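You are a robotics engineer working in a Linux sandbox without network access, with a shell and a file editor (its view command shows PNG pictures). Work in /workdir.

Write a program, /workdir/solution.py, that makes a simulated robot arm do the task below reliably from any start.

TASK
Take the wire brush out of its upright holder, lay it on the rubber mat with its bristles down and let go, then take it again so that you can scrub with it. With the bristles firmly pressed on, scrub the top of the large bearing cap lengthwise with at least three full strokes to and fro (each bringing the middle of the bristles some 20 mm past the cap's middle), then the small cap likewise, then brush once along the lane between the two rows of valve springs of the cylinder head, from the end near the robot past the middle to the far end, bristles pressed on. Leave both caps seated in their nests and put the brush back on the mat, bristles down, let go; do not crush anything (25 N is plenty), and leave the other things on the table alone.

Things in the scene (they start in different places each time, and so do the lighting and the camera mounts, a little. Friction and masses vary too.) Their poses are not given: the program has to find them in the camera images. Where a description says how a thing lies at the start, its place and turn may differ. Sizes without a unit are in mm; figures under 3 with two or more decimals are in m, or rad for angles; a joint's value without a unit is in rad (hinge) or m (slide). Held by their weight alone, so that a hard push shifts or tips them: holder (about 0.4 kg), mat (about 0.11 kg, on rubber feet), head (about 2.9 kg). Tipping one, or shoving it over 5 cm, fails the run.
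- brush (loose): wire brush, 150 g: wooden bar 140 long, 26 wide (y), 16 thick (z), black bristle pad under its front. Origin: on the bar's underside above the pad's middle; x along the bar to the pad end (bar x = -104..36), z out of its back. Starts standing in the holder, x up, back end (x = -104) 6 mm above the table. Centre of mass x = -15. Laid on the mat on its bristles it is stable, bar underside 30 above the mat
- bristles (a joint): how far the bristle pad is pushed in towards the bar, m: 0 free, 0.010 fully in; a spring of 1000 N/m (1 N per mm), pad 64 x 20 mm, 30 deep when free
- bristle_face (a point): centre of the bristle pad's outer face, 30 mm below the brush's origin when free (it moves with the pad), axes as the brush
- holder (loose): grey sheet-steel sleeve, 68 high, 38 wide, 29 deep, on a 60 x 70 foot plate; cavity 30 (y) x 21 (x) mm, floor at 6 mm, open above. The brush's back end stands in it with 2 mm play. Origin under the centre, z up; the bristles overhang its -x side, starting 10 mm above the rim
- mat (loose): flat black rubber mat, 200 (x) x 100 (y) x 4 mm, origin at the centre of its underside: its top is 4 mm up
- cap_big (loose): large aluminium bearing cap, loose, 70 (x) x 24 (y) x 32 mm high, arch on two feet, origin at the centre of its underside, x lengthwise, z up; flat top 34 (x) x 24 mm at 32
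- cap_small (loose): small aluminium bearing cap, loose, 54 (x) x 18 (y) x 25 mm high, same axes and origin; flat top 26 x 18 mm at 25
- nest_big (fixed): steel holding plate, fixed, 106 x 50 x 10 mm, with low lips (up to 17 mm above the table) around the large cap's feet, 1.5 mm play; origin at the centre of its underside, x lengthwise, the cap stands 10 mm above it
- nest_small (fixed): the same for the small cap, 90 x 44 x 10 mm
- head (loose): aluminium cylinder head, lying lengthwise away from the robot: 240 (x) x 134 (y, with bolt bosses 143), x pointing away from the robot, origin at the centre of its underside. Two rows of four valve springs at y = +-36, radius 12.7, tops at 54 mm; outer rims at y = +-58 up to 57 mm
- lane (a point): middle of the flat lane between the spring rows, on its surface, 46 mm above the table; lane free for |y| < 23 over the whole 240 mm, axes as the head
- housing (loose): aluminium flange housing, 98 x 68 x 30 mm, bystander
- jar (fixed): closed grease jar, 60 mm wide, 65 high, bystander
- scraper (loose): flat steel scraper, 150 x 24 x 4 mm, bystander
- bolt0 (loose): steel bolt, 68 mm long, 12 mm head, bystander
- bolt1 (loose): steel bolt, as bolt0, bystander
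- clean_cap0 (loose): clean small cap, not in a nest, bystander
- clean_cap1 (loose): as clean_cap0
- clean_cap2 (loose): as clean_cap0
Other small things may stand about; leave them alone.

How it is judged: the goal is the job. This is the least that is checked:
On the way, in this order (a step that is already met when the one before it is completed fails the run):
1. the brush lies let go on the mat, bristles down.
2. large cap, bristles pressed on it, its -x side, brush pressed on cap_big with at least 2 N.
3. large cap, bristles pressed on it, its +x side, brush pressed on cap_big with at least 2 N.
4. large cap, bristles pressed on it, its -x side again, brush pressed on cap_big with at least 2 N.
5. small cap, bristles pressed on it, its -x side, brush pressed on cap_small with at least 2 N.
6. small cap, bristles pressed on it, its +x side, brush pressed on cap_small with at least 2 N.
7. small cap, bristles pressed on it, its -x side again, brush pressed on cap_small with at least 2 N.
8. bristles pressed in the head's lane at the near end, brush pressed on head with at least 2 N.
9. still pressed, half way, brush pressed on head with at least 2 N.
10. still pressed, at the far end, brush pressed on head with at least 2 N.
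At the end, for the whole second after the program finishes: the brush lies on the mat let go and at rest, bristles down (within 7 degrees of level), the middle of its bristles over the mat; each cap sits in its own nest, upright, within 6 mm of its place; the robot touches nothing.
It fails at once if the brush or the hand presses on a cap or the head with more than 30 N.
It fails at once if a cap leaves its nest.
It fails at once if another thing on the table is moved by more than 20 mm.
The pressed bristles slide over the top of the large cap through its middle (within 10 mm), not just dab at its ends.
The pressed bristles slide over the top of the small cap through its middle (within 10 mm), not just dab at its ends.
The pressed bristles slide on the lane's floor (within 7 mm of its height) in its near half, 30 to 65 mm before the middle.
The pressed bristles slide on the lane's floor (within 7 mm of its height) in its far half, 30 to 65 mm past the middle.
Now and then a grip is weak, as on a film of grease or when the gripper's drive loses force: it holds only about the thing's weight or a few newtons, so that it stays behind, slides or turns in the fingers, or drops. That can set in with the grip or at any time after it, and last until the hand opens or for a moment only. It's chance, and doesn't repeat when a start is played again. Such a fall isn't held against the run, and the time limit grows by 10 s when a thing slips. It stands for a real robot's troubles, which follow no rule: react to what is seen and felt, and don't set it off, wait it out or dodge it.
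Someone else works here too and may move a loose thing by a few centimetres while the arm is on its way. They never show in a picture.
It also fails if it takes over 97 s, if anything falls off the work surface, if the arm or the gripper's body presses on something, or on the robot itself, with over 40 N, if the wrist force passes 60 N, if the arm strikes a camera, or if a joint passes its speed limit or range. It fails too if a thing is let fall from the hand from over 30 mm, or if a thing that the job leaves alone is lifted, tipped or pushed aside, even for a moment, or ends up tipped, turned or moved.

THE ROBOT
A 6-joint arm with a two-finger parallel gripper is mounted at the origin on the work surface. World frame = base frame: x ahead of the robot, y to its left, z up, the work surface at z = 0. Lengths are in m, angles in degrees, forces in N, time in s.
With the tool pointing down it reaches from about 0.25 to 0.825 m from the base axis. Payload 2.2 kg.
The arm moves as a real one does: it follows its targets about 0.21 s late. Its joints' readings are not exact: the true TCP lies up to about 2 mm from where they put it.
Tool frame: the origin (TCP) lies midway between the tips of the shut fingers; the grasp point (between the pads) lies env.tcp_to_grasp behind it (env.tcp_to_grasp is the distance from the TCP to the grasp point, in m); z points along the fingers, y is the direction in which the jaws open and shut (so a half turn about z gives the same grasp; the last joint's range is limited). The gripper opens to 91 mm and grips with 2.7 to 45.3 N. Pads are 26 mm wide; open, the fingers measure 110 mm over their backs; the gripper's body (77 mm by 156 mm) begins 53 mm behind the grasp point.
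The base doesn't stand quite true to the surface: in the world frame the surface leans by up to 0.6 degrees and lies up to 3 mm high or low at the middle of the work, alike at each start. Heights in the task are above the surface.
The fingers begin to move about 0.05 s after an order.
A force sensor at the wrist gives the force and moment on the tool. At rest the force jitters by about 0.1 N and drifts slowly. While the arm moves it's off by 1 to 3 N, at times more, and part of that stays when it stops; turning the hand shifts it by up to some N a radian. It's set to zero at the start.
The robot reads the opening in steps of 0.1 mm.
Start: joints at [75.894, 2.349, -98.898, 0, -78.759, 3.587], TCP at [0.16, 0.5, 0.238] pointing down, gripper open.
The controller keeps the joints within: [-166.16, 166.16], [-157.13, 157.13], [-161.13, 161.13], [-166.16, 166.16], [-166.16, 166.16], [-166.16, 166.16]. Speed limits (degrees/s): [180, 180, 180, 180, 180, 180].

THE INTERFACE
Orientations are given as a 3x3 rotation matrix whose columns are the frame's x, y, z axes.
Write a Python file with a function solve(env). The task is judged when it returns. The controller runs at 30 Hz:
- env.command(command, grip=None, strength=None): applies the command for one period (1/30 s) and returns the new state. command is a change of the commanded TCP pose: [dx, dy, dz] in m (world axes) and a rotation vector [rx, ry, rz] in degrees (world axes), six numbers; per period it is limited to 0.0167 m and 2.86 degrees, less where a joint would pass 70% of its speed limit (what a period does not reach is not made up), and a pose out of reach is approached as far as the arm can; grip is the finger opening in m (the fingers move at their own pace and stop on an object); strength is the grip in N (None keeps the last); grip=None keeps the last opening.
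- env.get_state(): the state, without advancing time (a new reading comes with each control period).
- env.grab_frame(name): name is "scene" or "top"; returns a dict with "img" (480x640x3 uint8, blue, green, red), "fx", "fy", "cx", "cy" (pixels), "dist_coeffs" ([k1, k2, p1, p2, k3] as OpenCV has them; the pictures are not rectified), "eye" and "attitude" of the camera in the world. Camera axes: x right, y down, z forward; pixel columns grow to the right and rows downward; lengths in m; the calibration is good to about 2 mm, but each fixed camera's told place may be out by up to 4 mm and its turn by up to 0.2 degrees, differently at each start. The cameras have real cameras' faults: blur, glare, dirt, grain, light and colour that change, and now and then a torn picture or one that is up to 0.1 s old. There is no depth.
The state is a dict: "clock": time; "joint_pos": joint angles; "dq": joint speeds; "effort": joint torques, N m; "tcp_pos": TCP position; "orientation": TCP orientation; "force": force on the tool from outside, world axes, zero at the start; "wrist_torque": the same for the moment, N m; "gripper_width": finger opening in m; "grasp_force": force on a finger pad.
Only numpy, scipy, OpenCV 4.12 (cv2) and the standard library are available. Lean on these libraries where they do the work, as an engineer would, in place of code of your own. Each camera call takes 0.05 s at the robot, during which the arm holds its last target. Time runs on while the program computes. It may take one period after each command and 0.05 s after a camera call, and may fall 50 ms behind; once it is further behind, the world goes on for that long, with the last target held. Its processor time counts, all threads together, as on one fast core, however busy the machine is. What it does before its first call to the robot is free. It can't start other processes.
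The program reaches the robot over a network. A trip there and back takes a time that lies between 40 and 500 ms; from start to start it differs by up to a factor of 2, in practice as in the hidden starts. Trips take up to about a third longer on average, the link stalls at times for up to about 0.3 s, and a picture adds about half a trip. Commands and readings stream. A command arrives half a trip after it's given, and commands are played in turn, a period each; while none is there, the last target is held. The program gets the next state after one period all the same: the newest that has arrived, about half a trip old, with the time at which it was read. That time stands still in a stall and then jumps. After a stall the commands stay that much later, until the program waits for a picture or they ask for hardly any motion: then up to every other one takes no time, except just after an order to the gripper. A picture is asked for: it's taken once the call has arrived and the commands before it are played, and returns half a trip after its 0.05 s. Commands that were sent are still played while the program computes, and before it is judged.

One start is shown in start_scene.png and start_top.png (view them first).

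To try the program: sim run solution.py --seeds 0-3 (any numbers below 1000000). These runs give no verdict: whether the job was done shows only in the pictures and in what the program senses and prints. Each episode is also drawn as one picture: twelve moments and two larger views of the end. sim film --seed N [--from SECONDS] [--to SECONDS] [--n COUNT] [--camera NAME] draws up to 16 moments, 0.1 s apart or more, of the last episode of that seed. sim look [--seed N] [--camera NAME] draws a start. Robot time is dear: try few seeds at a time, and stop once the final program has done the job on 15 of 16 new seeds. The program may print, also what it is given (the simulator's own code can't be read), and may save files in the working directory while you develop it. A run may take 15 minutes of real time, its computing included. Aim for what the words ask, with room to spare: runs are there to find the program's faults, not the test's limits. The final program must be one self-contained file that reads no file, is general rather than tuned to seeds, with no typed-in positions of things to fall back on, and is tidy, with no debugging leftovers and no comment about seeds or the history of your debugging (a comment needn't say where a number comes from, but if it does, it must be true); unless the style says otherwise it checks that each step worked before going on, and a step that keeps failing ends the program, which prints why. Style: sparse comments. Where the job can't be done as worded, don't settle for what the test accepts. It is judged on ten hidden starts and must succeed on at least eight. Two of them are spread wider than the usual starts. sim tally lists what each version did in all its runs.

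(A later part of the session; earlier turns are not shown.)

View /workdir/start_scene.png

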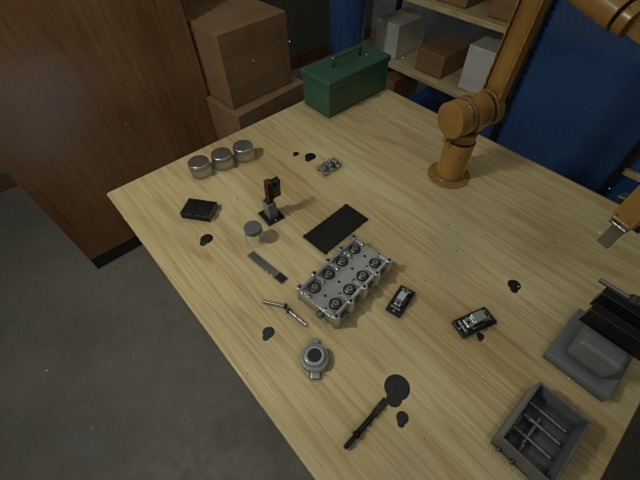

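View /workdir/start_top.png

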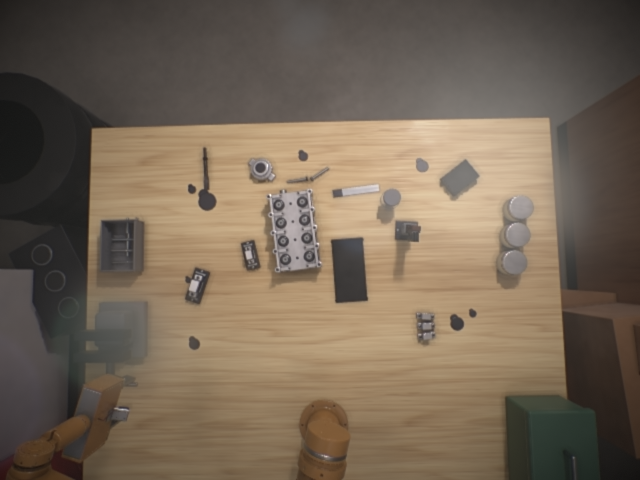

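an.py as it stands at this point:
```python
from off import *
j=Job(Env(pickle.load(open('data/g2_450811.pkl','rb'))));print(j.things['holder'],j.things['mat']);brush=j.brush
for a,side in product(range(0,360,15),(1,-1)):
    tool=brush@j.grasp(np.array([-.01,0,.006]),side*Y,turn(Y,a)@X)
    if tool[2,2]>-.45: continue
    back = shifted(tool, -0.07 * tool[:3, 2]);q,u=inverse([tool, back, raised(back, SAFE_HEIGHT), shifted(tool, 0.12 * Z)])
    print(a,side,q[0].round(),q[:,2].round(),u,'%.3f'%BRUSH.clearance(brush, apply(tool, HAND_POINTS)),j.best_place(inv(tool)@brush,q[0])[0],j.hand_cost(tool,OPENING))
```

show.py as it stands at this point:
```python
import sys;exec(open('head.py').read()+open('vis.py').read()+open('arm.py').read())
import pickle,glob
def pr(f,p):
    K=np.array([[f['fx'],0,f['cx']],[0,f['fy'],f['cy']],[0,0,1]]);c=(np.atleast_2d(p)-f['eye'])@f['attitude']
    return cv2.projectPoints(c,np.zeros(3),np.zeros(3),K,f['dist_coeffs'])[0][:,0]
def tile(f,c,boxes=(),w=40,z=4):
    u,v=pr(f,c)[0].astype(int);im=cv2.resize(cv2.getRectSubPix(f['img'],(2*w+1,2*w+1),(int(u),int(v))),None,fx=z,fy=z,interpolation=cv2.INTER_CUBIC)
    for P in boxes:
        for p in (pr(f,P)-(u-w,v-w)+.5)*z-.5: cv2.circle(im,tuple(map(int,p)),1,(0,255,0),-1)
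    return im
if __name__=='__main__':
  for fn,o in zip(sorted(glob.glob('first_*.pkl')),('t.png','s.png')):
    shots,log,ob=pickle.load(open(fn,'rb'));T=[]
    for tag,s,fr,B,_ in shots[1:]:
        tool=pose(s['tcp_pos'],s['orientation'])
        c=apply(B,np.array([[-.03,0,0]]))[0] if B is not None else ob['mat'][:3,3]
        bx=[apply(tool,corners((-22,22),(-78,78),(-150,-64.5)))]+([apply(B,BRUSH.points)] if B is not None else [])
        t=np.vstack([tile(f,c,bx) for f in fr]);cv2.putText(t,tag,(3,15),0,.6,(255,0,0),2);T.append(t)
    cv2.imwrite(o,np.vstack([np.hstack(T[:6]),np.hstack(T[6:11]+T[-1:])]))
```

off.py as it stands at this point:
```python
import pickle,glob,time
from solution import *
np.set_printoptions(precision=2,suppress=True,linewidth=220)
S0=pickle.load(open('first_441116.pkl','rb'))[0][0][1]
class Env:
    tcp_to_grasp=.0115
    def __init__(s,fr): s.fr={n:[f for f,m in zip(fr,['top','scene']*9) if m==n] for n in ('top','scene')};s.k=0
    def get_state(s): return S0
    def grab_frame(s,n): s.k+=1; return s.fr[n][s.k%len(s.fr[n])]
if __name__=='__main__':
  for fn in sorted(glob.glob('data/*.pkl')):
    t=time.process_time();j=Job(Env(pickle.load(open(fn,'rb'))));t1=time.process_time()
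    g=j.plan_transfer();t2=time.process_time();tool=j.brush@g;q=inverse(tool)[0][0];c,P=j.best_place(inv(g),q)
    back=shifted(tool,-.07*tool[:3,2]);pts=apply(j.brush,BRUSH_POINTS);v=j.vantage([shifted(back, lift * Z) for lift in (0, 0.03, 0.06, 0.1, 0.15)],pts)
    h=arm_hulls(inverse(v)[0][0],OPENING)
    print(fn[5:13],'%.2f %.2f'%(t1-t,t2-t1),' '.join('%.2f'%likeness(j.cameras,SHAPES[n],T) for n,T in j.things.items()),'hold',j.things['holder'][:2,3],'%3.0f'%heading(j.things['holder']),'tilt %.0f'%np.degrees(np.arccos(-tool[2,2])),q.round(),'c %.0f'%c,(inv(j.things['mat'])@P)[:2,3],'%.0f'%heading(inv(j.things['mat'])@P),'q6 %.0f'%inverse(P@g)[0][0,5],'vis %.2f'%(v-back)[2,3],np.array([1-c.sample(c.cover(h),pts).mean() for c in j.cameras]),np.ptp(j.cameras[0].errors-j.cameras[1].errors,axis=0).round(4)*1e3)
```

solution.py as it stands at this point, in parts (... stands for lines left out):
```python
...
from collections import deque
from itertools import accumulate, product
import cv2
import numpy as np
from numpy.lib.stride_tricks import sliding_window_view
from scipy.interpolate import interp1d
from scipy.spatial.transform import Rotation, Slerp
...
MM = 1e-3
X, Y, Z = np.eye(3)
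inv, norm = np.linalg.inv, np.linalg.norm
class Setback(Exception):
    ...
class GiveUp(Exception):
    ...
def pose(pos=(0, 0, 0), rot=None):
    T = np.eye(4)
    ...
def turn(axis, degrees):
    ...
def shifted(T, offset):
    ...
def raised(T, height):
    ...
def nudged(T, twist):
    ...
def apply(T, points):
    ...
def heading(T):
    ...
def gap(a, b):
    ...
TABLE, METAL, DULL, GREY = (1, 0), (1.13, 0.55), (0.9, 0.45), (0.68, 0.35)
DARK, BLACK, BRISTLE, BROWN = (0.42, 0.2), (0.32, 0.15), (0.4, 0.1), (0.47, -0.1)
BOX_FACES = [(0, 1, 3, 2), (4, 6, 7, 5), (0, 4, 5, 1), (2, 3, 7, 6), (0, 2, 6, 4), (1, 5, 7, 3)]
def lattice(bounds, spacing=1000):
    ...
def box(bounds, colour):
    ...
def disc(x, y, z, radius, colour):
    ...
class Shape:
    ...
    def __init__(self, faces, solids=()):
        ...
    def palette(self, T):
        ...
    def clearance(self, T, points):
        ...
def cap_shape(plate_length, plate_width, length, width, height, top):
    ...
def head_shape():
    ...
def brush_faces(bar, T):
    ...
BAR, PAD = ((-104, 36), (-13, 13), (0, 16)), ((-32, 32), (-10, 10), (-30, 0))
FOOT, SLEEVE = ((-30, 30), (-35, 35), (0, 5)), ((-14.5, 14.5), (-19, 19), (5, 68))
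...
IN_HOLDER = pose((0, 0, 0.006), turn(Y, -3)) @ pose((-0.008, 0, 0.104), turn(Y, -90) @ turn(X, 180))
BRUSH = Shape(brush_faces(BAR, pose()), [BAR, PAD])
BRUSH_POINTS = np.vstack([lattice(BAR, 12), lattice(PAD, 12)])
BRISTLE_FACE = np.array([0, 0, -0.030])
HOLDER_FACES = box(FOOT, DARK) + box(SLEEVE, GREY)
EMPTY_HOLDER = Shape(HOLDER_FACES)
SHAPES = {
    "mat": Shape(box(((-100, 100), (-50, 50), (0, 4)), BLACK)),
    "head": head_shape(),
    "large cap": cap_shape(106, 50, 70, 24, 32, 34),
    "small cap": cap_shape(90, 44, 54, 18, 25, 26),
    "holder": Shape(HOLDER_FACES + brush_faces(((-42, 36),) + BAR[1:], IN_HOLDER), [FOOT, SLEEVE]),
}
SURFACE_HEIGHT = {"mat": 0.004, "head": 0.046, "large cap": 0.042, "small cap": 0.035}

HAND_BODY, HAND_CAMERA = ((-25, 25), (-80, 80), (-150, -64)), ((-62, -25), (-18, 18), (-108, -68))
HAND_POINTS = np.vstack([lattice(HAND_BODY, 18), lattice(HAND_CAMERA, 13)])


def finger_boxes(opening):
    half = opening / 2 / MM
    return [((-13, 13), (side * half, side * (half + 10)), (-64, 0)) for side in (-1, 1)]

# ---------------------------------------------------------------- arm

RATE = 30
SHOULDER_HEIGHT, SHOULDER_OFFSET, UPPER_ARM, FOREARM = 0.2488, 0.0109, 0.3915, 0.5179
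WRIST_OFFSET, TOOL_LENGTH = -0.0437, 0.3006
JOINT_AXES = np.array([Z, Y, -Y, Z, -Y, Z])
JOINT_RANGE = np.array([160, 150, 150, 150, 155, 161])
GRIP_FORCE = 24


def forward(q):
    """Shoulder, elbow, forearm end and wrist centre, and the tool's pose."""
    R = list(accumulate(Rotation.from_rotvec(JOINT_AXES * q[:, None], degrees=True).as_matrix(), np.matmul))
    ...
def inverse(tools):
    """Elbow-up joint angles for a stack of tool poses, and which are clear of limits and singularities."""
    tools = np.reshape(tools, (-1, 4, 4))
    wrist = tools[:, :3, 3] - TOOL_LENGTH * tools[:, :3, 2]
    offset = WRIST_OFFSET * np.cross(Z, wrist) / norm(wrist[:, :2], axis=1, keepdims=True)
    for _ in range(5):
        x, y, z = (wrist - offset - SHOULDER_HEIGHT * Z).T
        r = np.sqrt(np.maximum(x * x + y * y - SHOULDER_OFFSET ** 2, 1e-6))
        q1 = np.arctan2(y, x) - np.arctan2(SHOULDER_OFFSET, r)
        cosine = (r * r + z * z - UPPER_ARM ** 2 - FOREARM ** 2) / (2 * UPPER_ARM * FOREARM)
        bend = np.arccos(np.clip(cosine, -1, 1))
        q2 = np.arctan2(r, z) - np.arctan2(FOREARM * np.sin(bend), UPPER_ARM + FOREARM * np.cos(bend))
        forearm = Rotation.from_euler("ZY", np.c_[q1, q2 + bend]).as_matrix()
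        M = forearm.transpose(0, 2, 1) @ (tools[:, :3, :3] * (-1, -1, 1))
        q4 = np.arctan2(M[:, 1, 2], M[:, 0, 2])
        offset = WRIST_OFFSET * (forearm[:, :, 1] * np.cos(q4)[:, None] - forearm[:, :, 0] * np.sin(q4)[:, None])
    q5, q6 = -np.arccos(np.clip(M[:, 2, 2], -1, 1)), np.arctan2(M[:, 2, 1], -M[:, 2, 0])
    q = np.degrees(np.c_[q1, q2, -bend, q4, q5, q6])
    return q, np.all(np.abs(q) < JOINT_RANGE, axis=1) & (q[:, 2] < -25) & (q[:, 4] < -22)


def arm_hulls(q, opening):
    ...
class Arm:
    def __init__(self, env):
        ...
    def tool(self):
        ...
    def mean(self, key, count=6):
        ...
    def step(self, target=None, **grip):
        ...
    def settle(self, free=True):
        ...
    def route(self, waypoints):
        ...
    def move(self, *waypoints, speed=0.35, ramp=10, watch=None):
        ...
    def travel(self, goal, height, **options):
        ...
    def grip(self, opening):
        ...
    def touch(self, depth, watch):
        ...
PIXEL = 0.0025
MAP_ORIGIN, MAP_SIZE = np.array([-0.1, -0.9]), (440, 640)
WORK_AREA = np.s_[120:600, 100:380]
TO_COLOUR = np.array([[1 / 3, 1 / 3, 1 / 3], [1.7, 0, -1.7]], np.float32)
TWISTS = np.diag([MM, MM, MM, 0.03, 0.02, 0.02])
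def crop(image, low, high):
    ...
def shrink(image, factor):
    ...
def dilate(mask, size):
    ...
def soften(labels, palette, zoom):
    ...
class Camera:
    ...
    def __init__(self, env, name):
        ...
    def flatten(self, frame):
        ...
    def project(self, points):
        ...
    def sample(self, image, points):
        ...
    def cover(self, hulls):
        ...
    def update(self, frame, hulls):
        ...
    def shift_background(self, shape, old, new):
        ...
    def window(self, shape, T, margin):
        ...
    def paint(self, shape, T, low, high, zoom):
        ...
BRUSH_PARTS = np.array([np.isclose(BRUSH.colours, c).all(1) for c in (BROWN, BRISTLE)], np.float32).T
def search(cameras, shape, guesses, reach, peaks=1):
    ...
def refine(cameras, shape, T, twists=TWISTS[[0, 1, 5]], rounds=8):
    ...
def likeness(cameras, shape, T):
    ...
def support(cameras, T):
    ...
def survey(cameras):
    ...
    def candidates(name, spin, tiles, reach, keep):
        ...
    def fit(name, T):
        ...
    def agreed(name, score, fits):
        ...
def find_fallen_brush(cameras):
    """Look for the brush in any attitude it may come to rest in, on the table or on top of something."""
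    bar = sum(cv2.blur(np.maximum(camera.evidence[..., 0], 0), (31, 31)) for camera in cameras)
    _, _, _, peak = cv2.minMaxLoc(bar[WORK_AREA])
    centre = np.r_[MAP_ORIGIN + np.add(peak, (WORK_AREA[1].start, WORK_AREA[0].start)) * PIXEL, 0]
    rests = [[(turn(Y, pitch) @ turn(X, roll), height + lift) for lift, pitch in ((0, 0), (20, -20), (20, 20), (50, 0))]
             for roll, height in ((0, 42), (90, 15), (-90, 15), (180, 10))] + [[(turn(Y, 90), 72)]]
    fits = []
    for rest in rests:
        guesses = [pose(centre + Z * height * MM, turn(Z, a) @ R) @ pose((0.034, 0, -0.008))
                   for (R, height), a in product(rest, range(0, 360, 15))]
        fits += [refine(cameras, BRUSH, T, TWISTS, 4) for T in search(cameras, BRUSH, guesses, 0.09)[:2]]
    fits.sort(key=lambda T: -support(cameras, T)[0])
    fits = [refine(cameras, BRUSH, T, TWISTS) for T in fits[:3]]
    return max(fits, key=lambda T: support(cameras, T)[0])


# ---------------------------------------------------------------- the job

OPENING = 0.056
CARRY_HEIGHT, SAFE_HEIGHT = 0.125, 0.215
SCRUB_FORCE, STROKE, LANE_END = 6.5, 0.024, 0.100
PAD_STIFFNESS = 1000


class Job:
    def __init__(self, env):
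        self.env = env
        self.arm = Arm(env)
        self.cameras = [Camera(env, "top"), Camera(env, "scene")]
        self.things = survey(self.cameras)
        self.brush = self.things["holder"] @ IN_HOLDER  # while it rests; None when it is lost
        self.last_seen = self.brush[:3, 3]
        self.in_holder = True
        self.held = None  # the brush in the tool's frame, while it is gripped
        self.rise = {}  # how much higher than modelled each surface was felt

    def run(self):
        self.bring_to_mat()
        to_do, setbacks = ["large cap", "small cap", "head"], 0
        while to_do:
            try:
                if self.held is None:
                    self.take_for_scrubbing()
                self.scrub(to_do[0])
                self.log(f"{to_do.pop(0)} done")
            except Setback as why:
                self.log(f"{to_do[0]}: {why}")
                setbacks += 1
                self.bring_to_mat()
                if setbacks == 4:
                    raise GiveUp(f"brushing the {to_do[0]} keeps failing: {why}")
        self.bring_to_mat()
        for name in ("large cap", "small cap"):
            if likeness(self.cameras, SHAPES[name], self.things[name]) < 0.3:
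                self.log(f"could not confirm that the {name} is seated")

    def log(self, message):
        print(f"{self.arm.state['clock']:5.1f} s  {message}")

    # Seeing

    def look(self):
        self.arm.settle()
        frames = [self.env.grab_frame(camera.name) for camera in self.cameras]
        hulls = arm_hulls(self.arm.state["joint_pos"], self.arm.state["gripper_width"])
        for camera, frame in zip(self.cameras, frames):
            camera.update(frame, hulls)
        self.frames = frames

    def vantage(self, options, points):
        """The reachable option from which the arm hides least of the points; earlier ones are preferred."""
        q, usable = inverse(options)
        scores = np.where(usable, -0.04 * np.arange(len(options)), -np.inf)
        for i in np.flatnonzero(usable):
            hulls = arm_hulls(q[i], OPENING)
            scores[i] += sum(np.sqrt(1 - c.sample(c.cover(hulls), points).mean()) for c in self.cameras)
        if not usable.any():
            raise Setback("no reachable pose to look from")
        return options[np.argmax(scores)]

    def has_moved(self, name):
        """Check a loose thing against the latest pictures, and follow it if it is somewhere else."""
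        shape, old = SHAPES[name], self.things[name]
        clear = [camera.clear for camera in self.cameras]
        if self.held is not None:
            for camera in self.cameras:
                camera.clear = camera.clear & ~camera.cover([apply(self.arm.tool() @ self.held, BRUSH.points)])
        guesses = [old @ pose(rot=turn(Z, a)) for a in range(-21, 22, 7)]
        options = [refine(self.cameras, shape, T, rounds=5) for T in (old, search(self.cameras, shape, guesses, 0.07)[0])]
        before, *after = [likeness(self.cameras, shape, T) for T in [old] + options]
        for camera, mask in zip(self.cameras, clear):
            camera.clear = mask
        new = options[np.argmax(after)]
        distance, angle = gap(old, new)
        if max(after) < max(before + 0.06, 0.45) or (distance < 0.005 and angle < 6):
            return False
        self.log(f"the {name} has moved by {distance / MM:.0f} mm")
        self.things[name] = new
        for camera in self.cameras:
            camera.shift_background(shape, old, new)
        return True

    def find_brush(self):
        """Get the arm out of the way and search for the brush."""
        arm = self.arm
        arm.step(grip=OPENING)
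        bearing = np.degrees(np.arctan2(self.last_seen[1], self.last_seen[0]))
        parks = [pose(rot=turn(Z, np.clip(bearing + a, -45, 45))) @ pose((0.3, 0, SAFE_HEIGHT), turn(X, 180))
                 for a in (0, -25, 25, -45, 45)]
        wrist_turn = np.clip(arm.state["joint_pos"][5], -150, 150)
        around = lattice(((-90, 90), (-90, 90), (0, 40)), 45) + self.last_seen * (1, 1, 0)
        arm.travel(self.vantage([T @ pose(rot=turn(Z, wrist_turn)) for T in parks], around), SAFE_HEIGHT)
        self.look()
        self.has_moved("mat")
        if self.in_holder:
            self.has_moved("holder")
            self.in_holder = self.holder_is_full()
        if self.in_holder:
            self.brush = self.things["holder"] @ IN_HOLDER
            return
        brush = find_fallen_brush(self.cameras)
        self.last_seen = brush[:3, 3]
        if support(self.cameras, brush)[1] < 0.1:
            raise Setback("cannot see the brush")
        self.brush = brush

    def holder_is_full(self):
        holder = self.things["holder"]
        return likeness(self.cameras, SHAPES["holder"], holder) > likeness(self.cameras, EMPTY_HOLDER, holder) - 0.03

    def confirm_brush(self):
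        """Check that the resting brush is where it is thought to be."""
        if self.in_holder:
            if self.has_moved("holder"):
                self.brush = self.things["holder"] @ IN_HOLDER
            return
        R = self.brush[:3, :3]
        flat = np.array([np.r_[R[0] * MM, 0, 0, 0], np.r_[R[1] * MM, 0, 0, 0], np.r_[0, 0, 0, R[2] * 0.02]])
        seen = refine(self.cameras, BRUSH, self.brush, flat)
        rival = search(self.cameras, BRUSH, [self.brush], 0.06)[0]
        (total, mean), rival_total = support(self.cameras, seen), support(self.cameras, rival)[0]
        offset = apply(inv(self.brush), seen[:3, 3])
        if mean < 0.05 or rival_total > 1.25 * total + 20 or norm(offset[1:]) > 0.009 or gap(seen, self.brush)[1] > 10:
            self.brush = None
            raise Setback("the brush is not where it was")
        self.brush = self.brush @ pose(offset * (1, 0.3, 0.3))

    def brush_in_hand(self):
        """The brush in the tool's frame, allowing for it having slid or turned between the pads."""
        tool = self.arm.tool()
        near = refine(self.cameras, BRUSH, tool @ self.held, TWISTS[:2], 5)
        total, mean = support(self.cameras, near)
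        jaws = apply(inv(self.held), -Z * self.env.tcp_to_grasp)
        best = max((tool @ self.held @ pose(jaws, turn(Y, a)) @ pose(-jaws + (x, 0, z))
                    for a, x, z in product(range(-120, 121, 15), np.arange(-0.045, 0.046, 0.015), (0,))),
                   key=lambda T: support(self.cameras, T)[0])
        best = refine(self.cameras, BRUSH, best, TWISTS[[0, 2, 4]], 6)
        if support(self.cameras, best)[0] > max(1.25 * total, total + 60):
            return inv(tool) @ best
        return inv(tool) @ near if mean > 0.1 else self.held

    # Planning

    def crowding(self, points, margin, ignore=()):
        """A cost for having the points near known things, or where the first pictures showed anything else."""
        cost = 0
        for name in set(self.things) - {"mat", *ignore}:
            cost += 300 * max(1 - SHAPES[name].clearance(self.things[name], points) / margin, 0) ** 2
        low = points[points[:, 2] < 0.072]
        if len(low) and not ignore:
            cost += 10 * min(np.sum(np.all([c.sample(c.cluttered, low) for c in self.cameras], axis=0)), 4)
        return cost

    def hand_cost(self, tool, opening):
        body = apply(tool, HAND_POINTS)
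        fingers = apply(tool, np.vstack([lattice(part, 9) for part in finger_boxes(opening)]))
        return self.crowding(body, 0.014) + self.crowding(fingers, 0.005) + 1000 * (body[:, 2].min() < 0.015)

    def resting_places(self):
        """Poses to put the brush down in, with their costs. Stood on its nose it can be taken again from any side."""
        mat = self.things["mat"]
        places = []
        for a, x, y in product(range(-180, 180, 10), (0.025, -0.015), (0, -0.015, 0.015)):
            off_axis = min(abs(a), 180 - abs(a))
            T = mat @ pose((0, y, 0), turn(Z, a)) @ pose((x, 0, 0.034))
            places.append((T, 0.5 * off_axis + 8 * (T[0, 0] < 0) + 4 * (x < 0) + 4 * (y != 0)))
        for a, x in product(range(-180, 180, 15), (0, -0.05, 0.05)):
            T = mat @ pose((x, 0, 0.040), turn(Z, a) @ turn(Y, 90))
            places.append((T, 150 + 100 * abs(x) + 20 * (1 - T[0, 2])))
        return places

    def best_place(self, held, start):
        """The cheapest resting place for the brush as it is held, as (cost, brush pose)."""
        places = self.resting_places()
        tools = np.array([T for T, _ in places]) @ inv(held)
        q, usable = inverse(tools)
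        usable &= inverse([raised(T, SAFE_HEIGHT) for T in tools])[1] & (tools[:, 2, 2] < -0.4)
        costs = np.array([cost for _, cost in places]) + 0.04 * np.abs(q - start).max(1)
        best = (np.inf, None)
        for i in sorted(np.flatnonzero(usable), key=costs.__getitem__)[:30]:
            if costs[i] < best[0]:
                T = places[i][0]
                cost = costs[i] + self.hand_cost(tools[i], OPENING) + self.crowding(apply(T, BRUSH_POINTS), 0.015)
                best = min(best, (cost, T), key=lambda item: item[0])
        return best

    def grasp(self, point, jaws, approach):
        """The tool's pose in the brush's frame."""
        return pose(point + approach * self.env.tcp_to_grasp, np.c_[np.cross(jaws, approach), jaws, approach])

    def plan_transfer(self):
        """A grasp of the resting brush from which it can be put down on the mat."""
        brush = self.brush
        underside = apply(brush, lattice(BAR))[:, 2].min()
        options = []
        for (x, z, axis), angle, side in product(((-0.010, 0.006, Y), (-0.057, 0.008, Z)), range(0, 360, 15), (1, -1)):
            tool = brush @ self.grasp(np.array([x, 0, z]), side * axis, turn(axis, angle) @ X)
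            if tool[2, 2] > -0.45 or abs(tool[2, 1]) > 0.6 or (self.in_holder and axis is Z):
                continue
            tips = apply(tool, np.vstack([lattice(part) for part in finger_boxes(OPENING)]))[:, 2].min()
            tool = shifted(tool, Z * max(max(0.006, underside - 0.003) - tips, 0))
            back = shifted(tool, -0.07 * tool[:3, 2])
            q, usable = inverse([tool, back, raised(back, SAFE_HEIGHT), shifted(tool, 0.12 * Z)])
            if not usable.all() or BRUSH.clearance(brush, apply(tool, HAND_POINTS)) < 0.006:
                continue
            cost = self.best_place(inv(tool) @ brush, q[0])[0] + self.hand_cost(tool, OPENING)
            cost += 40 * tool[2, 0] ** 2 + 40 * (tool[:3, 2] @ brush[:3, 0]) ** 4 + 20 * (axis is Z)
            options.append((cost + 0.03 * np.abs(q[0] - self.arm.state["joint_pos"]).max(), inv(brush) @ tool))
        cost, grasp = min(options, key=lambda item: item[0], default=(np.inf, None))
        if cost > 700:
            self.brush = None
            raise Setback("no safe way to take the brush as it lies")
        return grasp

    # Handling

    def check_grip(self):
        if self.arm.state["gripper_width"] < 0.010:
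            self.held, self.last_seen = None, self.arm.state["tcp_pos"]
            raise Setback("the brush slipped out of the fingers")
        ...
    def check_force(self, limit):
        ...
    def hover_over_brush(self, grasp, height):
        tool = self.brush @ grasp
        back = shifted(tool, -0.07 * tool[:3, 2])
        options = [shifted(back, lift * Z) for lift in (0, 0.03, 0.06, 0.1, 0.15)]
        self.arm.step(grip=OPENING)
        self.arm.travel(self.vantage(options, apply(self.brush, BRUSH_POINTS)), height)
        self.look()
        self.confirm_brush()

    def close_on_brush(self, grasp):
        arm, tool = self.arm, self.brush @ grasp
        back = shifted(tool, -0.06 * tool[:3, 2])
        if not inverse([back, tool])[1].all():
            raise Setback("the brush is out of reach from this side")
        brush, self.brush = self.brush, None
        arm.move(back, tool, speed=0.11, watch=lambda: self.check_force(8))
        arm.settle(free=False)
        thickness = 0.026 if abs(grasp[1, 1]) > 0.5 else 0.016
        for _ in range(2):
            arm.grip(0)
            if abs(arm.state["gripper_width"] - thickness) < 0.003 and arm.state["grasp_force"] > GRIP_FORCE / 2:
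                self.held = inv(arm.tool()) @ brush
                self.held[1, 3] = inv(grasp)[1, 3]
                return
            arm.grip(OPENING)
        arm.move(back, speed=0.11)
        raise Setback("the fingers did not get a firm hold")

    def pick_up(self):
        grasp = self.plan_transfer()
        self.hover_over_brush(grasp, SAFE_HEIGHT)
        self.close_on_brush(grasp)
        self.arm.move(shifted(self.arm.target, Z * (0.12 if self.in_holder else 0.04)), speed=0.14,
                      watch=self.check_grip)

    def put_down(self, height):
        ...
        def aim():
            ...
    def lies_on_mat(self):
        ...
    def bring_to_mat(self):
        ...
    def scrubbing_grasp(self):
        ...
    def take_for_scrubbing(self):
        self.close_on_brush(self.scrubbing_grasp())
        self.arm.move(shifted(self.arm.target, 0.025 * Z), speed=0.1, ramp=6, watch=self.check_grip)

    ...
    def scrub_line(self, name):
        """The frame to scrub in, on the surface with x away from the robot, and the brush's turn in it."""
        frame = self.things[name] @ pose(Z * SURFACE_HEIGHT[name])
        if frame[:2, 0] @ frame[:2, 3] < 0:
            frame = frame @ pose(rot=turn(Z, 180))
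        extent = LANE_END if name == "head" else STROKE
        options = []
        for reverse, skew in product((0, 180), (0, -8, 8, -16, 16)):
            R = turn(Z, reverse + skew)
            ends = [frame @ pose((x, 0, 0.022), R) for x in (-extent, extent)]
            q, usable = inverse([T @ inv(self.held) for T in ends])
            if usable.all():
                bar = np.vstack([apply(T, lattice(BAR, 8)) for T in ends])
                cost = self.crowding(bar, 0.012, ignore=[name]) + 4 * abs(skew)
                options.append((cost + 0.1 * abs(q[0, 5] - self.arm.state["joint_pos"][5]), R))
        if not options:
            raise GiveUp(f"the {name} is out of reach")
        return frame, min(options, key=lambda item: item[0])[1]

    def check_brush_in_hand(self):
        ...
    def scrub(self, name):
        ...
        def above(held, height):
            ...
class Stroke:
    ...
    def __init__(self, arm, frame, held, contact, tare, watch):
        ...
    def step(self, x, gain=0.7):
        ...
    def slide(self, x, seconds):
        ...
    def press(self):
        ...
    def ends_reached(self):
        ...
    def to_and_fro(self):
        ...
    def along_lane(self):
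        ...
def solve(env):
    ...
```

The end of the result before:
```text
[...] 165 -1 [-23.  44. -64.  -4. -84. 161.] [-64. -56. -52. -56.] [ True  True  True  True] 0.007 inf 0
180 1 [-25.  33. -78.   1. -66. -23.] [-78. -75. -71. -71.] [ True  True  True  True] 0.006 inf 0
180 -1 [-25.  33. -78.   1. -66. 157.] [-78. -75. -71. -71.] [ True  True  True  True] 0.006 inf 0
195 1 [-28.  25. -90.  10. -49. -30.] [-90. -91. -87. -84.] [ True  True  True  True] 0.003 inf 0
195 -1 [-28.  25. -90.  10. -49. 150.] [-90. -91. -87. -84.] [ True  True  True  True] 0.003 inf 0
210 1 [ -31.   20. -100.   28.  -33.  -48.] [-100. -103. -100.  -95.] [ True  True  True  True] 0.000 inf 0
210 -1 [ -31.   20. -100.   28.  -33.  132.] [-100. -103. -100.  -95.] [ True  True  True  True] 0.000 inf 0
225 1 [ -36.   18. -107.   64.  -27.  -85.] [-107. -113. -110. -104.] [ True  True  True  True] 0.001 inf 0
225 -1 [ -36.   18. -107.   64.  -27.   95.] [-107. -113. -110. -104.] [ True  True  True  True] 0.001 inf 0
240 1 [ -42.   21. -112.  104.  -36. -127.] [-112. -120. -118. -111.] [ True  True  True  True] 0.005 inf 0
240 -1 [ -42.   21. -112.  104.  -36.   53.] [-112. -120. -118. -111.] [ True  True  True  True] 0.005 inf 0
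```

```bash
cd /workdir; python3 - <<'E'
s=open('solution.py').read()
def rep(a,b,n=1):
    global s
    assert s.count(a)==n,(a,s.count(a)); s=s.replace(a,b)
rep("155, 161])","155, 163])")
rep("(q[:, 2] < -25)","(q[:, 2] < -20)")
rep("CARRY_HEIGHT, SAFE_HEIGHT = 0.125, 0.215","STAND_OFF = 0.055\nCARRY_HEIGHT, REACH_HEIGHT, SAFE_HEIGHT = 0.125, 0.18, 0.215")
a=s.index("        options = []\n        for (x, z, axis)");b=s.index("    # Handling")
s=s[:a]+'''        holds = [(np.array([-0.010, 0, 0.006]), Y, 0)]
        if self.in_holder:  # the sleeve's play lets the pads turn the brush a little
            holds += [(holds[0][0], Y, skew) for skew in (-6, 6)]
        else:
            holds += [(np.array([-0.057, 0, 0.008]), Z, 0)]
        options = []
        for (point, axis, skew), angle, side in product(holds, range(0, 360, 6), (1, -1)):
            grasp = self.grasp(point, side * axis, turn(axis, angle) @ X)
            tool = brush @ pose(rot=turn(X, skew)) @ grasp
            if tool[2, 2] > -0.45 or abs(tool[2, 1]) > 0.6:
                continue
            tips = apply(tool, FINGER_POINTS)[:, 2].min()
            tool = shifted(tool, Z * max(max(0.006, underside - 0.003) - tips, 0))
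            cost = 40 * tool[2, 0] ** 2 + 40 * (tool[:3, 2] @ brush[:3, 0]) ** 4 + 20 * (axis is Z) + 3 * abs(skew)
            options.append((cost, tool, inv(brush @ pose(rot=turn(X, skew))) @ tool))
        best = (700, None, None)
        for cost, tool, grasp in sorted(options, key=lambda item: item[0]):
            if cost > best[0]:
                break
            back = shifted(tool, -STAND_OFF * tool[:3, 2])
            q, usable = inverse([tool, back, raised(back, REACH_HEIGHT), shifted(tool, 0.12 * Z)])
            if usable.all() and BRUSH.clearance(inv(grasp), HAND_POINTS) > 0.006:
                cost += self.hand_cost(tool) + 0.03 * np.abs(q[0] - self.arm.state["joint_pos"]).max()
                cost += self.best_place(inv(grasp), q[0], best[0] - cost)[0]
                best = min(best, (cost, inv(brush) @ tool, grasp), key=lambda item: item[0])
        if best[1] is None:
            self.brush = None
            raise Setback("no safe way to take the brush as it lies")
        return best[1:]

'''+s[b:]
rep('''"""A grasp of the resting brush from which it can be put down on the mat."""''','''"""A grasp from which the resting brush can be put down on the mat: before and after the fingers shut."""''')
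a=s.index("    def hand_cost");b=s.index("    def grasp(")
s=s[:a]+'''    def hand_cost(self, tool):
        body, fingers = apply(tool, HAND_POINTS), apply(tool, FINGER_POINTS)
        return self.crowding(body, 0.014) + self.crowding(fingers, 0.005) + 1000 * (body[:, 2].min() < 0.015)

    def best_place(self, held, start, limit=np.inf):
        """The cheapest place on the mat for the brush as it is held, as (cost, brush pose)."""
        places = self.things["mat"] @ PLACES
        tools = places @ inv(held)
        q, usable = inverse(tools)
        above = tools.copy()
        above[:, 2, 3] = SAFE_HEIGHT
        usable &= inverse(above)[1] & (tools[:, 2, 2] < -0.33)
        costs = PLACE_COSTS + 8 * (places[:, 0, 0] < 0) + 0.04 * np.abs(q - start).max(1)
        best = (np.inf, None)
        for i in sorted(np.flatnonzero(usable), key=costs.__getitem__)[:40]:
            if costs[i] < min(best[0], limit):
                cost = costs[i] + self.hand_cost(tools[i]) + self.crowding(apply(places[i], BRUSH_POINTS), 0.015)
                best = min(best, (cost, places[i]), key=lambda item: item[0])
        return best

'''+s[b:]
rep('''PAD_STIFFNESS = 1000
''','''PAD_STIFFNESS = 1000
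FINGER_POINTS = np.vstack([lattice(part, 11) for part in finger_boxes(OPENING)])


def places_on_mat():
    """Poses to put the brush down in, and their costs. Stood on its nose it can be taken again from any side."""
    lying = [(pose((0, y, 0), turn(Z, a)) @ pose((x, 0, 0.034)),
              0.5 * min(abs(a), 180 - abs(a)) + 4 * (x < 0) + 4 * (y != 0))
             for a, x, y in product(range(-180, 180, 10), (0.025, -0.015), (0, -0.015, 0.015))]
    standing = [(pose((x, 0, 0.040), turn(Z, a) @ turn(Y, 90)), 170 + 100 * abs(x) - 20 * np.cos(np.radians(a)))
                for a, x in product(range(-180, 180, 15), (0, -0.05, 0.05))]
    return map(np.array, zip(*lying, *standing))


PLACES, PLACE_COSTS = places_on_mat()
''')
rep("back = shifted(tool, -0.07 * tool[:3, 2])","back = shifted(tool, -STAND_OFF * tool[:3, 2])")
rep("back = shifted(tool, -0.06 * tool[:3, 2])","back = shifted(tool, -STAND_OFF * tool[:3, 2])")
rep("def close_on_brush(self, grasp):\n        arm, tool = self.arm, self.brush @ grasp","def close_on_brush(self, approach, grasp):\n        arm, tool = self.arm, self.brush @ approach")
rep('''                self.held = inv(arm.tool()) @ brush
                self.held[1, 3] = inv(grasp)[1, 3]
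''','''                self.held = inv(grasp)
''')
rep("        brush, self.brush = self.brush, None\n","        self.brush = None\n")
rep('''        grasp = self.plan_transfer()
        self.hover_over_brush(grasp, SAFE_HEIGHT)
        self.close_on_brush(grasp)''','''        approach, grasp = self.plan_transfer()
        self.hover_over_brush(approach, REACH_HEIGHT)
        self.close_on_brush(approach, grasp)''')
rep("        self.close_on_brush(self.scrubbing_grasp())","        grasp = self.scrubbing_grasp()\n        self.close_on_brush(grasp, grasp)")
open('solution.py','w').write(s)
E
sed -i 's/g=j.plan_transfer();t2=time.process_time();tool=j.brush@g/ap,g=j.plan_transfer();t2=time.process_time();tool=j.brush@ap/; s/-.07\*tool/-STAND_OFF*tool/' off.py; export OMP_NUM_THREADS=1 OPENBLAS_NUM_THREADS=1; python3 off.py
```

```text
g0_44111 1.43 0.13 0.94 0.74 0.84 0.82 0.83 hold [ 0.55 -0.35]  26 tilt 39 [-19.  46. -68. -26. -95. 140.] c 10 [-0.01  0.  ] -0 q6 -15 vis 0.10 [0.97 1.  ] [3.8 5.1]
g1_46408 1.23 0.08 0.95 0.76 0.86 0.84 0.83 hold [ 0.61 -0.32]  19 tilt 45 [ -16.   59.  -49.  -26. -109.  145.] c 6 [0.02 0.  ] 0 q6 -11 vis 0.10 [1.   0.99] [2.9 2.4]
g2_45081 1.18 0.10 0.91 0.73 0.84 0.81 0.79 hold [ 0.64 -0.33]  -3 tilt 27 [ -21.   56.  -47.   -8. -103.  162.] c 7 [0.02 0.  ] -0 q6 -12 vis 0.00 [0.3  0.79] [3.9 7.4]
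g3_45601 1.21 0.07 0.96 0.73 0.85 0.84 0.85 hold [ 0.54 -0.34] -36 tilt 33 [ -31.   49.  -59.    3. -105.    5.] c 14 [-0.03  0.  ] -180 q6 -133 vis 0.03 [0.91 1.  ] [3.1 1.9]
h_438320 1.21 0.07 0.88 0.75 0.86 0.87 0.81 hold [ 0.57 -0.23]  -3 tilt 45 [ -15.   54.  -57.   -9. -113.  -12.] c 12 [0.02 0.  ] 10 q6 161 vis 0.00 [0.55 0.91] [0.5 2.8]
h_446421 1.17 0.10 0.91 0.70 0.84 0.82 0.79 hold [ 0.57 -0.33] -10 tilt 45 [ -24.   61.  -45.  -11. -118.  -14.] c 17 [-0.02 -0.  ] -170 q6 -90 vis 0.00 [0.33 0.98] [2.4 2.4]
h_448186 1.25 0.06 0.90 0.57 0.77 0.79 0.79 hold [ 0.42 -0.41] -45 tilt 45 [ -42.   51.  -61.    2. -113.    3.] c 6 [0.02 0.  ] 0 q6 162 vis 0.00 [0.88 1.  ] [3.6 3. ]
h_449199 1.20 0.09 0.93 0.67 0.84 0.78 0.84 hold [ 0.56 -0.32]  30 tilt 39 [-16.  45. -71. -27. -93. 139.] c 6 [0.03 0.  ] 0 q6 -4 vis 0.10 [0.94 1.  ] [4.5 4.5]
Traceback (most recent call last):
  File "/workdir/off.py", line 13, in <module>
    ap,g=j.plan_transfer();t2=time.process_time();tool=j.brush@ap;q=inverse(tool)[0][0];c,P=j.best_place(inv(g),q)
         ~~~~~~~~~~~~~~~^^
  File "/workdir/solution.py", line 804, in plan_transfer
    raise Setback("no safe way to take the brush as it lies")
solution.Setback: no safe way to take the brush as it lies
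```

```bash
cd /workdir; cat > an.py <<'E'
from off import *
j=Job(Env(pickle.load(open('data/h_452460.pkl','rb'))));print(j.things['holder'],j.things['mat']);brush=j.brush
for a,side in product(range(132,175,6),(1,-1)):
    tool=brush@j.grasp(np.array([-.01,0,.006]),side*Y,turn(Y,a)@X)
    back = shifted(tool, -STAND_OFF * tool[:3, 2]);q,u=inverse([tool, back, raised(back, REACH_HEIGHT), shifted(tool, 0.12 * Z)])
    print(a,side,q[0].round(),q[:,2].round(),u,'%.3f'%BRUSH.clearance(brush, apply(tool, HAND_POINTS)),j.best_place(inv(tool)@brush,q[0])[0],j.hand_cost(tool))
E
python3 an.py
```

```text
[[ 0.86  0.51  0.    0.59]
 [-0.51  0.86  0.   -0.37]
 [ 0.    0.    1.    0.  ]
 [ 0.    0.    0.    1.  ]] [[ 1.   -0.05  0.    0.49]
 [ 0.05  1.    0.   -0.15]
 [ 0.    0.    1.    0.  ]
 [ 0.    0.    0.    1.  ]]
132 1 [ -30.   77.  -17.    1. -131.    1.] [-17.  -0.  -0.  -0.] [False False False False] 0.015 16.321090254997646 0
132 -1 [ -30.   77.  -17.    1. -131. -179.] [-17.  -0.  -0.  -0.] [False False False False] 0.015 6.77047359349373 0
138 1 [ -30.   68.  -30.    1. -121.    1.] [-30.  -0.  -0. -19.] [ True False False False] 0.012 12.546358798118959 0
138 -1 [ -30.   68.  -30.    1. -121. -179.] [-30.  -0.  -0. -19.] [False False False False] 0.012 6.778133778821129 0
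144 1 [ -30.   61.  -40.    1. -112.    1.] [-40. -22. -16. -31.] [ True  True False  True] 0.011 16.355861055901894 0
144 -1 [ -30.   61.  -40.    1. -112. -179.] [-40. -22. -16. -31.] [False False False False] 0.011 6.777804637529243 0
150 1 [ -30.   55.  -48.    0. -104.    1.] [-48. -36. -33. -40.] [ True  True  True  True] 0.010 1016.3566967809246 0
150 -1 [ -30.   55.  -48.    0. -104. -179.] [-48. -36. -33. -40.] [False False False False] 0.010 6.770741489966476 0
156 1 [-30.  49. -56.   0. -96.   1.] [-56. -47. -44. -48.] [ True  True  True  True] 0.007 1016.34777138247 0
156 -1 [ -30.   49.  -56.    0.  -96. -179.] [-56. -47. -44. -48.] [False False False False] 0.007 6.756956719519175 0
162 1 [-30.  44. -63.   0. -88.   1.] [-63. -56. -54. -55.] [ True  True  True  True] 0.007 inf 0
162 -1 [ -30.   44.  -63.    0.  -88. -179.] [-63. -56. -54. -55.] [False False False False] 0.007 inf 0
168 1 [-30.  39. -69.   0. -80.   1.] [-69. -65. -62. -62.] [ True  True  True  True] 0.007 inf 0
168 -1 [ -30.   39.  -69.    0.  -80. -179.] [-69. -65. -62. -62.] [False False False False] 0.007 inf 0
174 1 [-30.  35. -76.   0. -72.   1.] [-76. -72. -70. -69.] [ True  True  True  True] 0.007 inf 0
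174 -1 [ -30.   35.  -76.    0.  -72. -179.] [-76. -72. -70. -69.] [False False False False] 0.007 inf 0
```

```bash
cd /workdir; cat > an.py <<'E'
from show import *
_,fr=pickle.load(open('wig.pkl','rb'));sh=pickle.load(open('first_441116.pkl','rb'))[0]
T=[]
for s,f in [(fr[2][0],fr[2][2]),(fr[4][0],fr[4][2]),(sh[5][1],sh[5][2][1]),(fr[2][0],fr[2][1]),(sh[5][1],sh[5][2][0]),(sh[8][1],sh[8][2][0])]:
    t=pose(s['tcp_pos'],s['orientation']);c=apply(t,np.array([[-.02,0,-.07]]))[0]
    im=tile(f,c,(),30,10);u,v=pr(f,c)[0].astype(int)
    for P,col in ((corners((-57,-22),(-16,16),(-105,-72)),(0,255,0)),(corners((-22.5,22.5),(-78,78),(-150,-64.5)),(255,0,0))):
        uv=((pr(f,apply(t,P))-(u-30,v-30)+.5)*10).astype(np.int32)
        for F in BOX_FACES: cv2.polylines(im,[uv[list(F)]],True,col)
    T.append(im)
cv2.imwrite('t.png',np.vstack([np.hstack(T[:3]),np.hstack(T[3:])]))
E
python3 an.py
```

View /workdir/t.png

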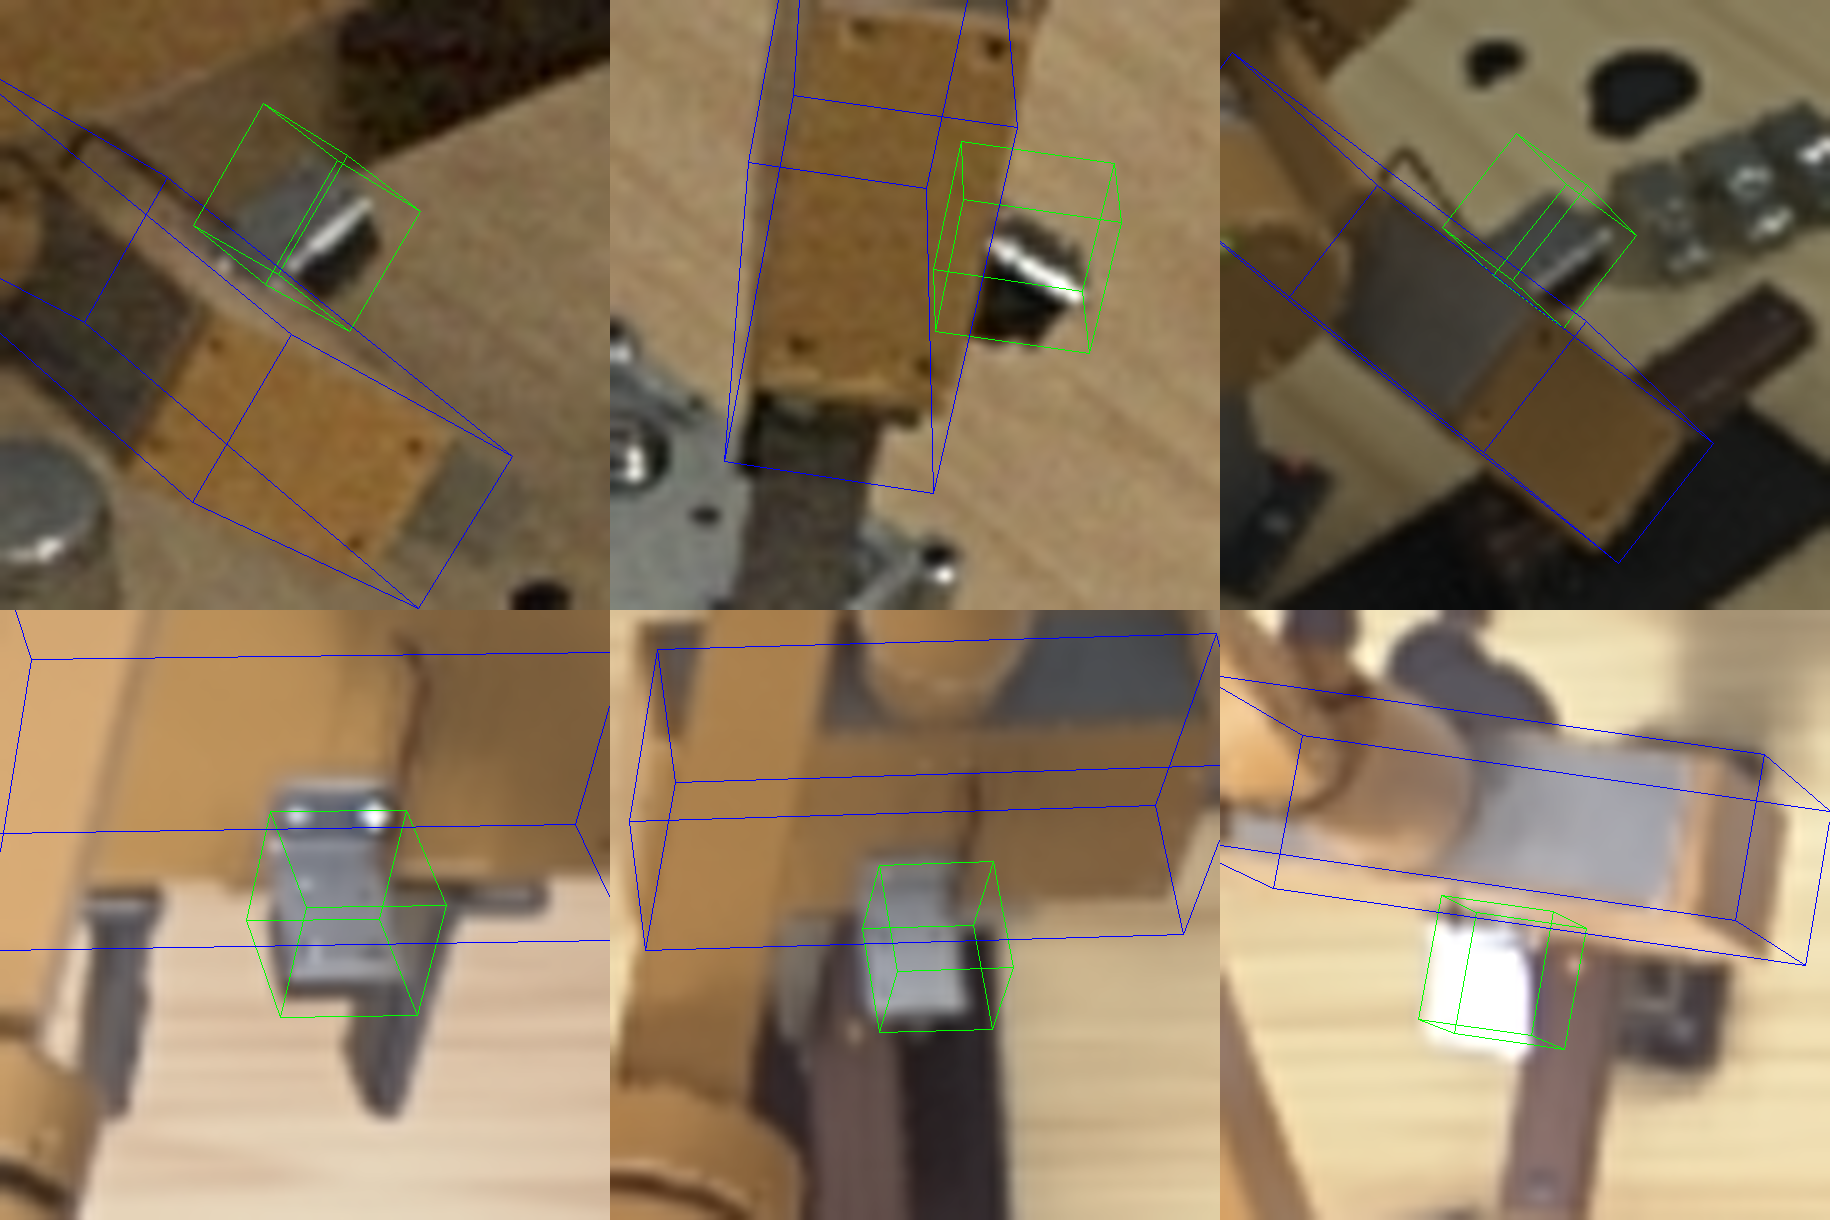

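```bash
cd /workdir; python3 - <<'E'
s=open('solution.py').read()
def rep(a,b,n=1):
    global s
    assert s.count(a)==n,(a,s.count(a)); s=s.replace(a,b)
rep("((-25, 25), (-80, 80), (-150, -64)), ((-62, -25), (-18, 18), (-108, -68))","((-25, 25), (-80, 80), (-162, -65)), ((-57, -25), (-16, 16), (-103, -73))")
rep('''pose((x, 0, 0.034)),
              0.5 * min(abs(a), 180 - abs(a)) + 4 * (x < 0) + 4 * (y != 0))
             for a, x, y in product(range(-180, 180, 10), (0.025, -0.015), (0, -0.015, 0.015))]''','''pose((x, 0, 0.034 + 0.0005 * pitch), turn(Y, -pitch)),
              0.5 * min(abs(a), 180 - abs(a)) + 4 * (x < 0) + 4 * (y != 0) + 5 * pitch)
             for a, x, y, pitch in product(range(-180, 180, 10), (0.025, -0.015), (0, -0.015, 0.015), (0, 9))]''')
rep("key=costs.__getitem__)[:40]:","key=costs.__getitem__):")
rep('''        usable &= inverse(above)[1] & (tools[:, 2, 2] < -0.33)
''','''        lowest = (tools[:, 2, :3] @ HAND_POINTS.T).min(1) + tools[:, 2, 3]
        usable &= inverse(above)[1] & (tools[:, 2, 2] < -0.33) & (lowest > 0.018)
''')
open('solution.py','w').write(s)
E
export OMP_NUM_THREADS=1 OPENBLAS_NUM_THREADS=1; python3 off.py
```

```text
g0_44111 1.21 0.17 0.94 0.74 0.84 0.82 0.83 hold [ 0.55 -0.35]  26 tilt 39 [-19.  46. -68. -26. -95. 140.] c 10 [-0.01  0.  ] -0 q6 -15 vis 0.10 [0.97 1.  ] [3.8 5.1]
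g1_46408 1.12 0.11 0.95 0.76 0.86 0.84 0.83 hold [ 0.61 -0.32]  19 tilt 45 [ -16.   59.  -49.  -26. -109.  145.] c 6 [0.02 0.  ] 0 q6 -11 vis 0.10 [1. 1.] [2.9 2.4]
g2_45081 1.12 0.11 0.91 0.73 0.84 0.81 0.79 hold [ 0.64 -0.33]  -3 tilt 27 [ -21.   56.  -47.   -8. -103.  162.] c 7 [0.02 0.  ] -0 q6 -12 vis 0.00 [0.3  0.79] [3.9 7.4]
g3_45601 1.12 0.08 0.96 0.73 0.85 0.84 0.85 hold [ 0.54 -0.34] -36 tilt 33 [ -31.   49.  -59.    3. -105.    5.] c 14 [-0.03  0.  ] -180 q6 -133 vis 0.03 [0.91 1.  ] [3.1 1.9]
h_438320 1.18 0.10 0.88 0.75 0.86 0.87 0.81 hold [ 0.57 -0.23]  -3 tilt 45 [ -15.   54.  -57.   -9. -113.  -12.] c 12 [0.02 0.  ] 10 q6 161 vis 0.00 [0.55 0.91] [0.5 2.8]
h_446421 1.11 0.14 0.91 0.70 0.84 0.82 0.79 hold [ 0.57 -0.33] -10 tilt 45 [ -24.   61.  -45.  -11. -118.  -14.] c 17 [-0.02 -0.  ] -170 q6 -90 vis 0.00 [0.33 0.98] [2.4 2.4]
h_448186 1.19 0.08 0.90 0.57 0.77 0.79 0.79 hold [ 0.42 -0.41] -45 tilt 45 [ -42.   51.  -61.    2. -113.    3.] c 6 [0.02 0.  ] 0 q6 162 vis 0.00 [0.88 1.  ] [3.6 3. ]
h_449199 1.15 0.14 0.93 0.67 0.84 0.78 0.84 hold [ 0.56 -0.32]  30 tilt 39 [-16.  45. -71. -27. -93. 139.] c 6 [0.03 0.  ] 0 q6 -4 vis 0.10 [0.94 1.  ] [4.5 4.5]
h_452460 1.17 0.08 0.83 0.76 0.83 0.83 0.80 hold [ 0.59 -0.37] -31 tilt 27 [ -30.   55.  -48.    0. -104.    1.] c 16 [0.02 0.01] 20 q6 160 vis 0.10 [0.55 1.  ] [3. 5.]
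h_460202 1.17 0.10 0.90 0.75 0.78 0.86 0.83 hold [ 0.53 -0.27] -13 tilt 57 [ -21.   60.  -51.   -8. -125.   -9.] c 12 [-0.02 -0.  ] -180 q6 -33 vis 0.00 [0.18 1.  ] [3.  3.4]
h_460679 1.14 0.12 0.92 0.74 0.87 0.84 0.54 hold [ 0.49 -0.38] -101 tilt 39 [ -48.   40.  -74.   30.  -92. -133.] c 5 [0.03 0.  ] -0 q6 -6 vis 0.00 [1. 1.] [2.8 2.4]
h_471505 1.14 0.13 0.94 0.75 0.84 0.81 0.52 hold [ 0.5  -0.27] -153 tilt 39 [ -43.   11. -112.   48.  -53.  -99.] c 4 [0.02 0.  ] 0 q6 1 vis 0.00 [1. 1.] [2.3 3.7]
h_471906 1.22 0.09 0.93 0.65 0.86 0.85 0.87 hold [ 0.48 -0.37] -25 tilt 45 [ -32.   53.  -58.   -6. -114.   -7.] c 12 [-0.03  0.  ] -180 q6 -98 vis 0.15 [0.14 1.  ] [3.2 2.8]
h_472041 1.31 0.18 0.91 0.61 0.84 0.81 0.82 hold [ 0.52 -0.3 ]  28 tilt 57 [ -13.   49.  -73.  -35. -105.  145.] c 6 [0.02 0.  ] 0 q6 -9 vis 0.15 [0.99 1.  ] [2.8 2.7]
h_472423 1.23 0.14 0.84 0.68 0.83 0.81 0.74 hold [ 0.45 -0.31]  21 tilt 39 [-20.  32. -90. -25. -90. 146.] c 6 [0.03 0.  ] 0 q6 -4 vis 0.10 [0.73 1.  ] [1.1 3.1]
h_472649 1.14 0.12 0.94 0.79 0.86 0.85 0.78 hold [ 0.61 -0.38] -40 tilt 27 [ -31.   58.  -43.    4. -106.   10.] c 23 [0.01 0.  ] -170 q6 -144 vis 0.00 [1. 1.] [2.6 2.8]
h_474423 1.19 0.12 0.95 0.73 0.81 0.84 0.82 hold [ 0.63 -0.32]  -3 tilt 33 [ -21.   60.  -43.  -10. -109.  162.] c 7 [0.03 0.  ] -0 q6 -8 vis 0.00 [0.76 0.88] [2.1 4. ]
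h_476789 1.19 0.12 0.94 0.76 0.89 0.85 0.85 hold [ 0.59 -0.38] -19 tilt 33 [ -28.   60.  -43.   -6. -110.  -10.] c 21 [ 0.02 -0.01] -180 q6 -133 vis 0.00 [0.   0.97] [2.6 3. ]
h_478037 1.22 0.14 0.91 0.78 0.80 0.80 0.81 hold [ 0.59 -0.24]  25 tilt 45 [  -9.   51.  -63.  -24. -105.  -32.] c 8 [0.02 0.  ] 0 q6 160 vis 0.15 [1. 1.] [4.1 3.5]
h_479181 1.22 0.12 0.92 0.75 0.85 0.85 0.81 hold [ 0.58 -0.33]  -4 tilt 45 [ -21.   62.  -43.  -14. -118.  160.] c 7 [0.03 0.  ] -0 q6 -16 vis 0.00 [0.76 0.95] [3.7 3.3]
```

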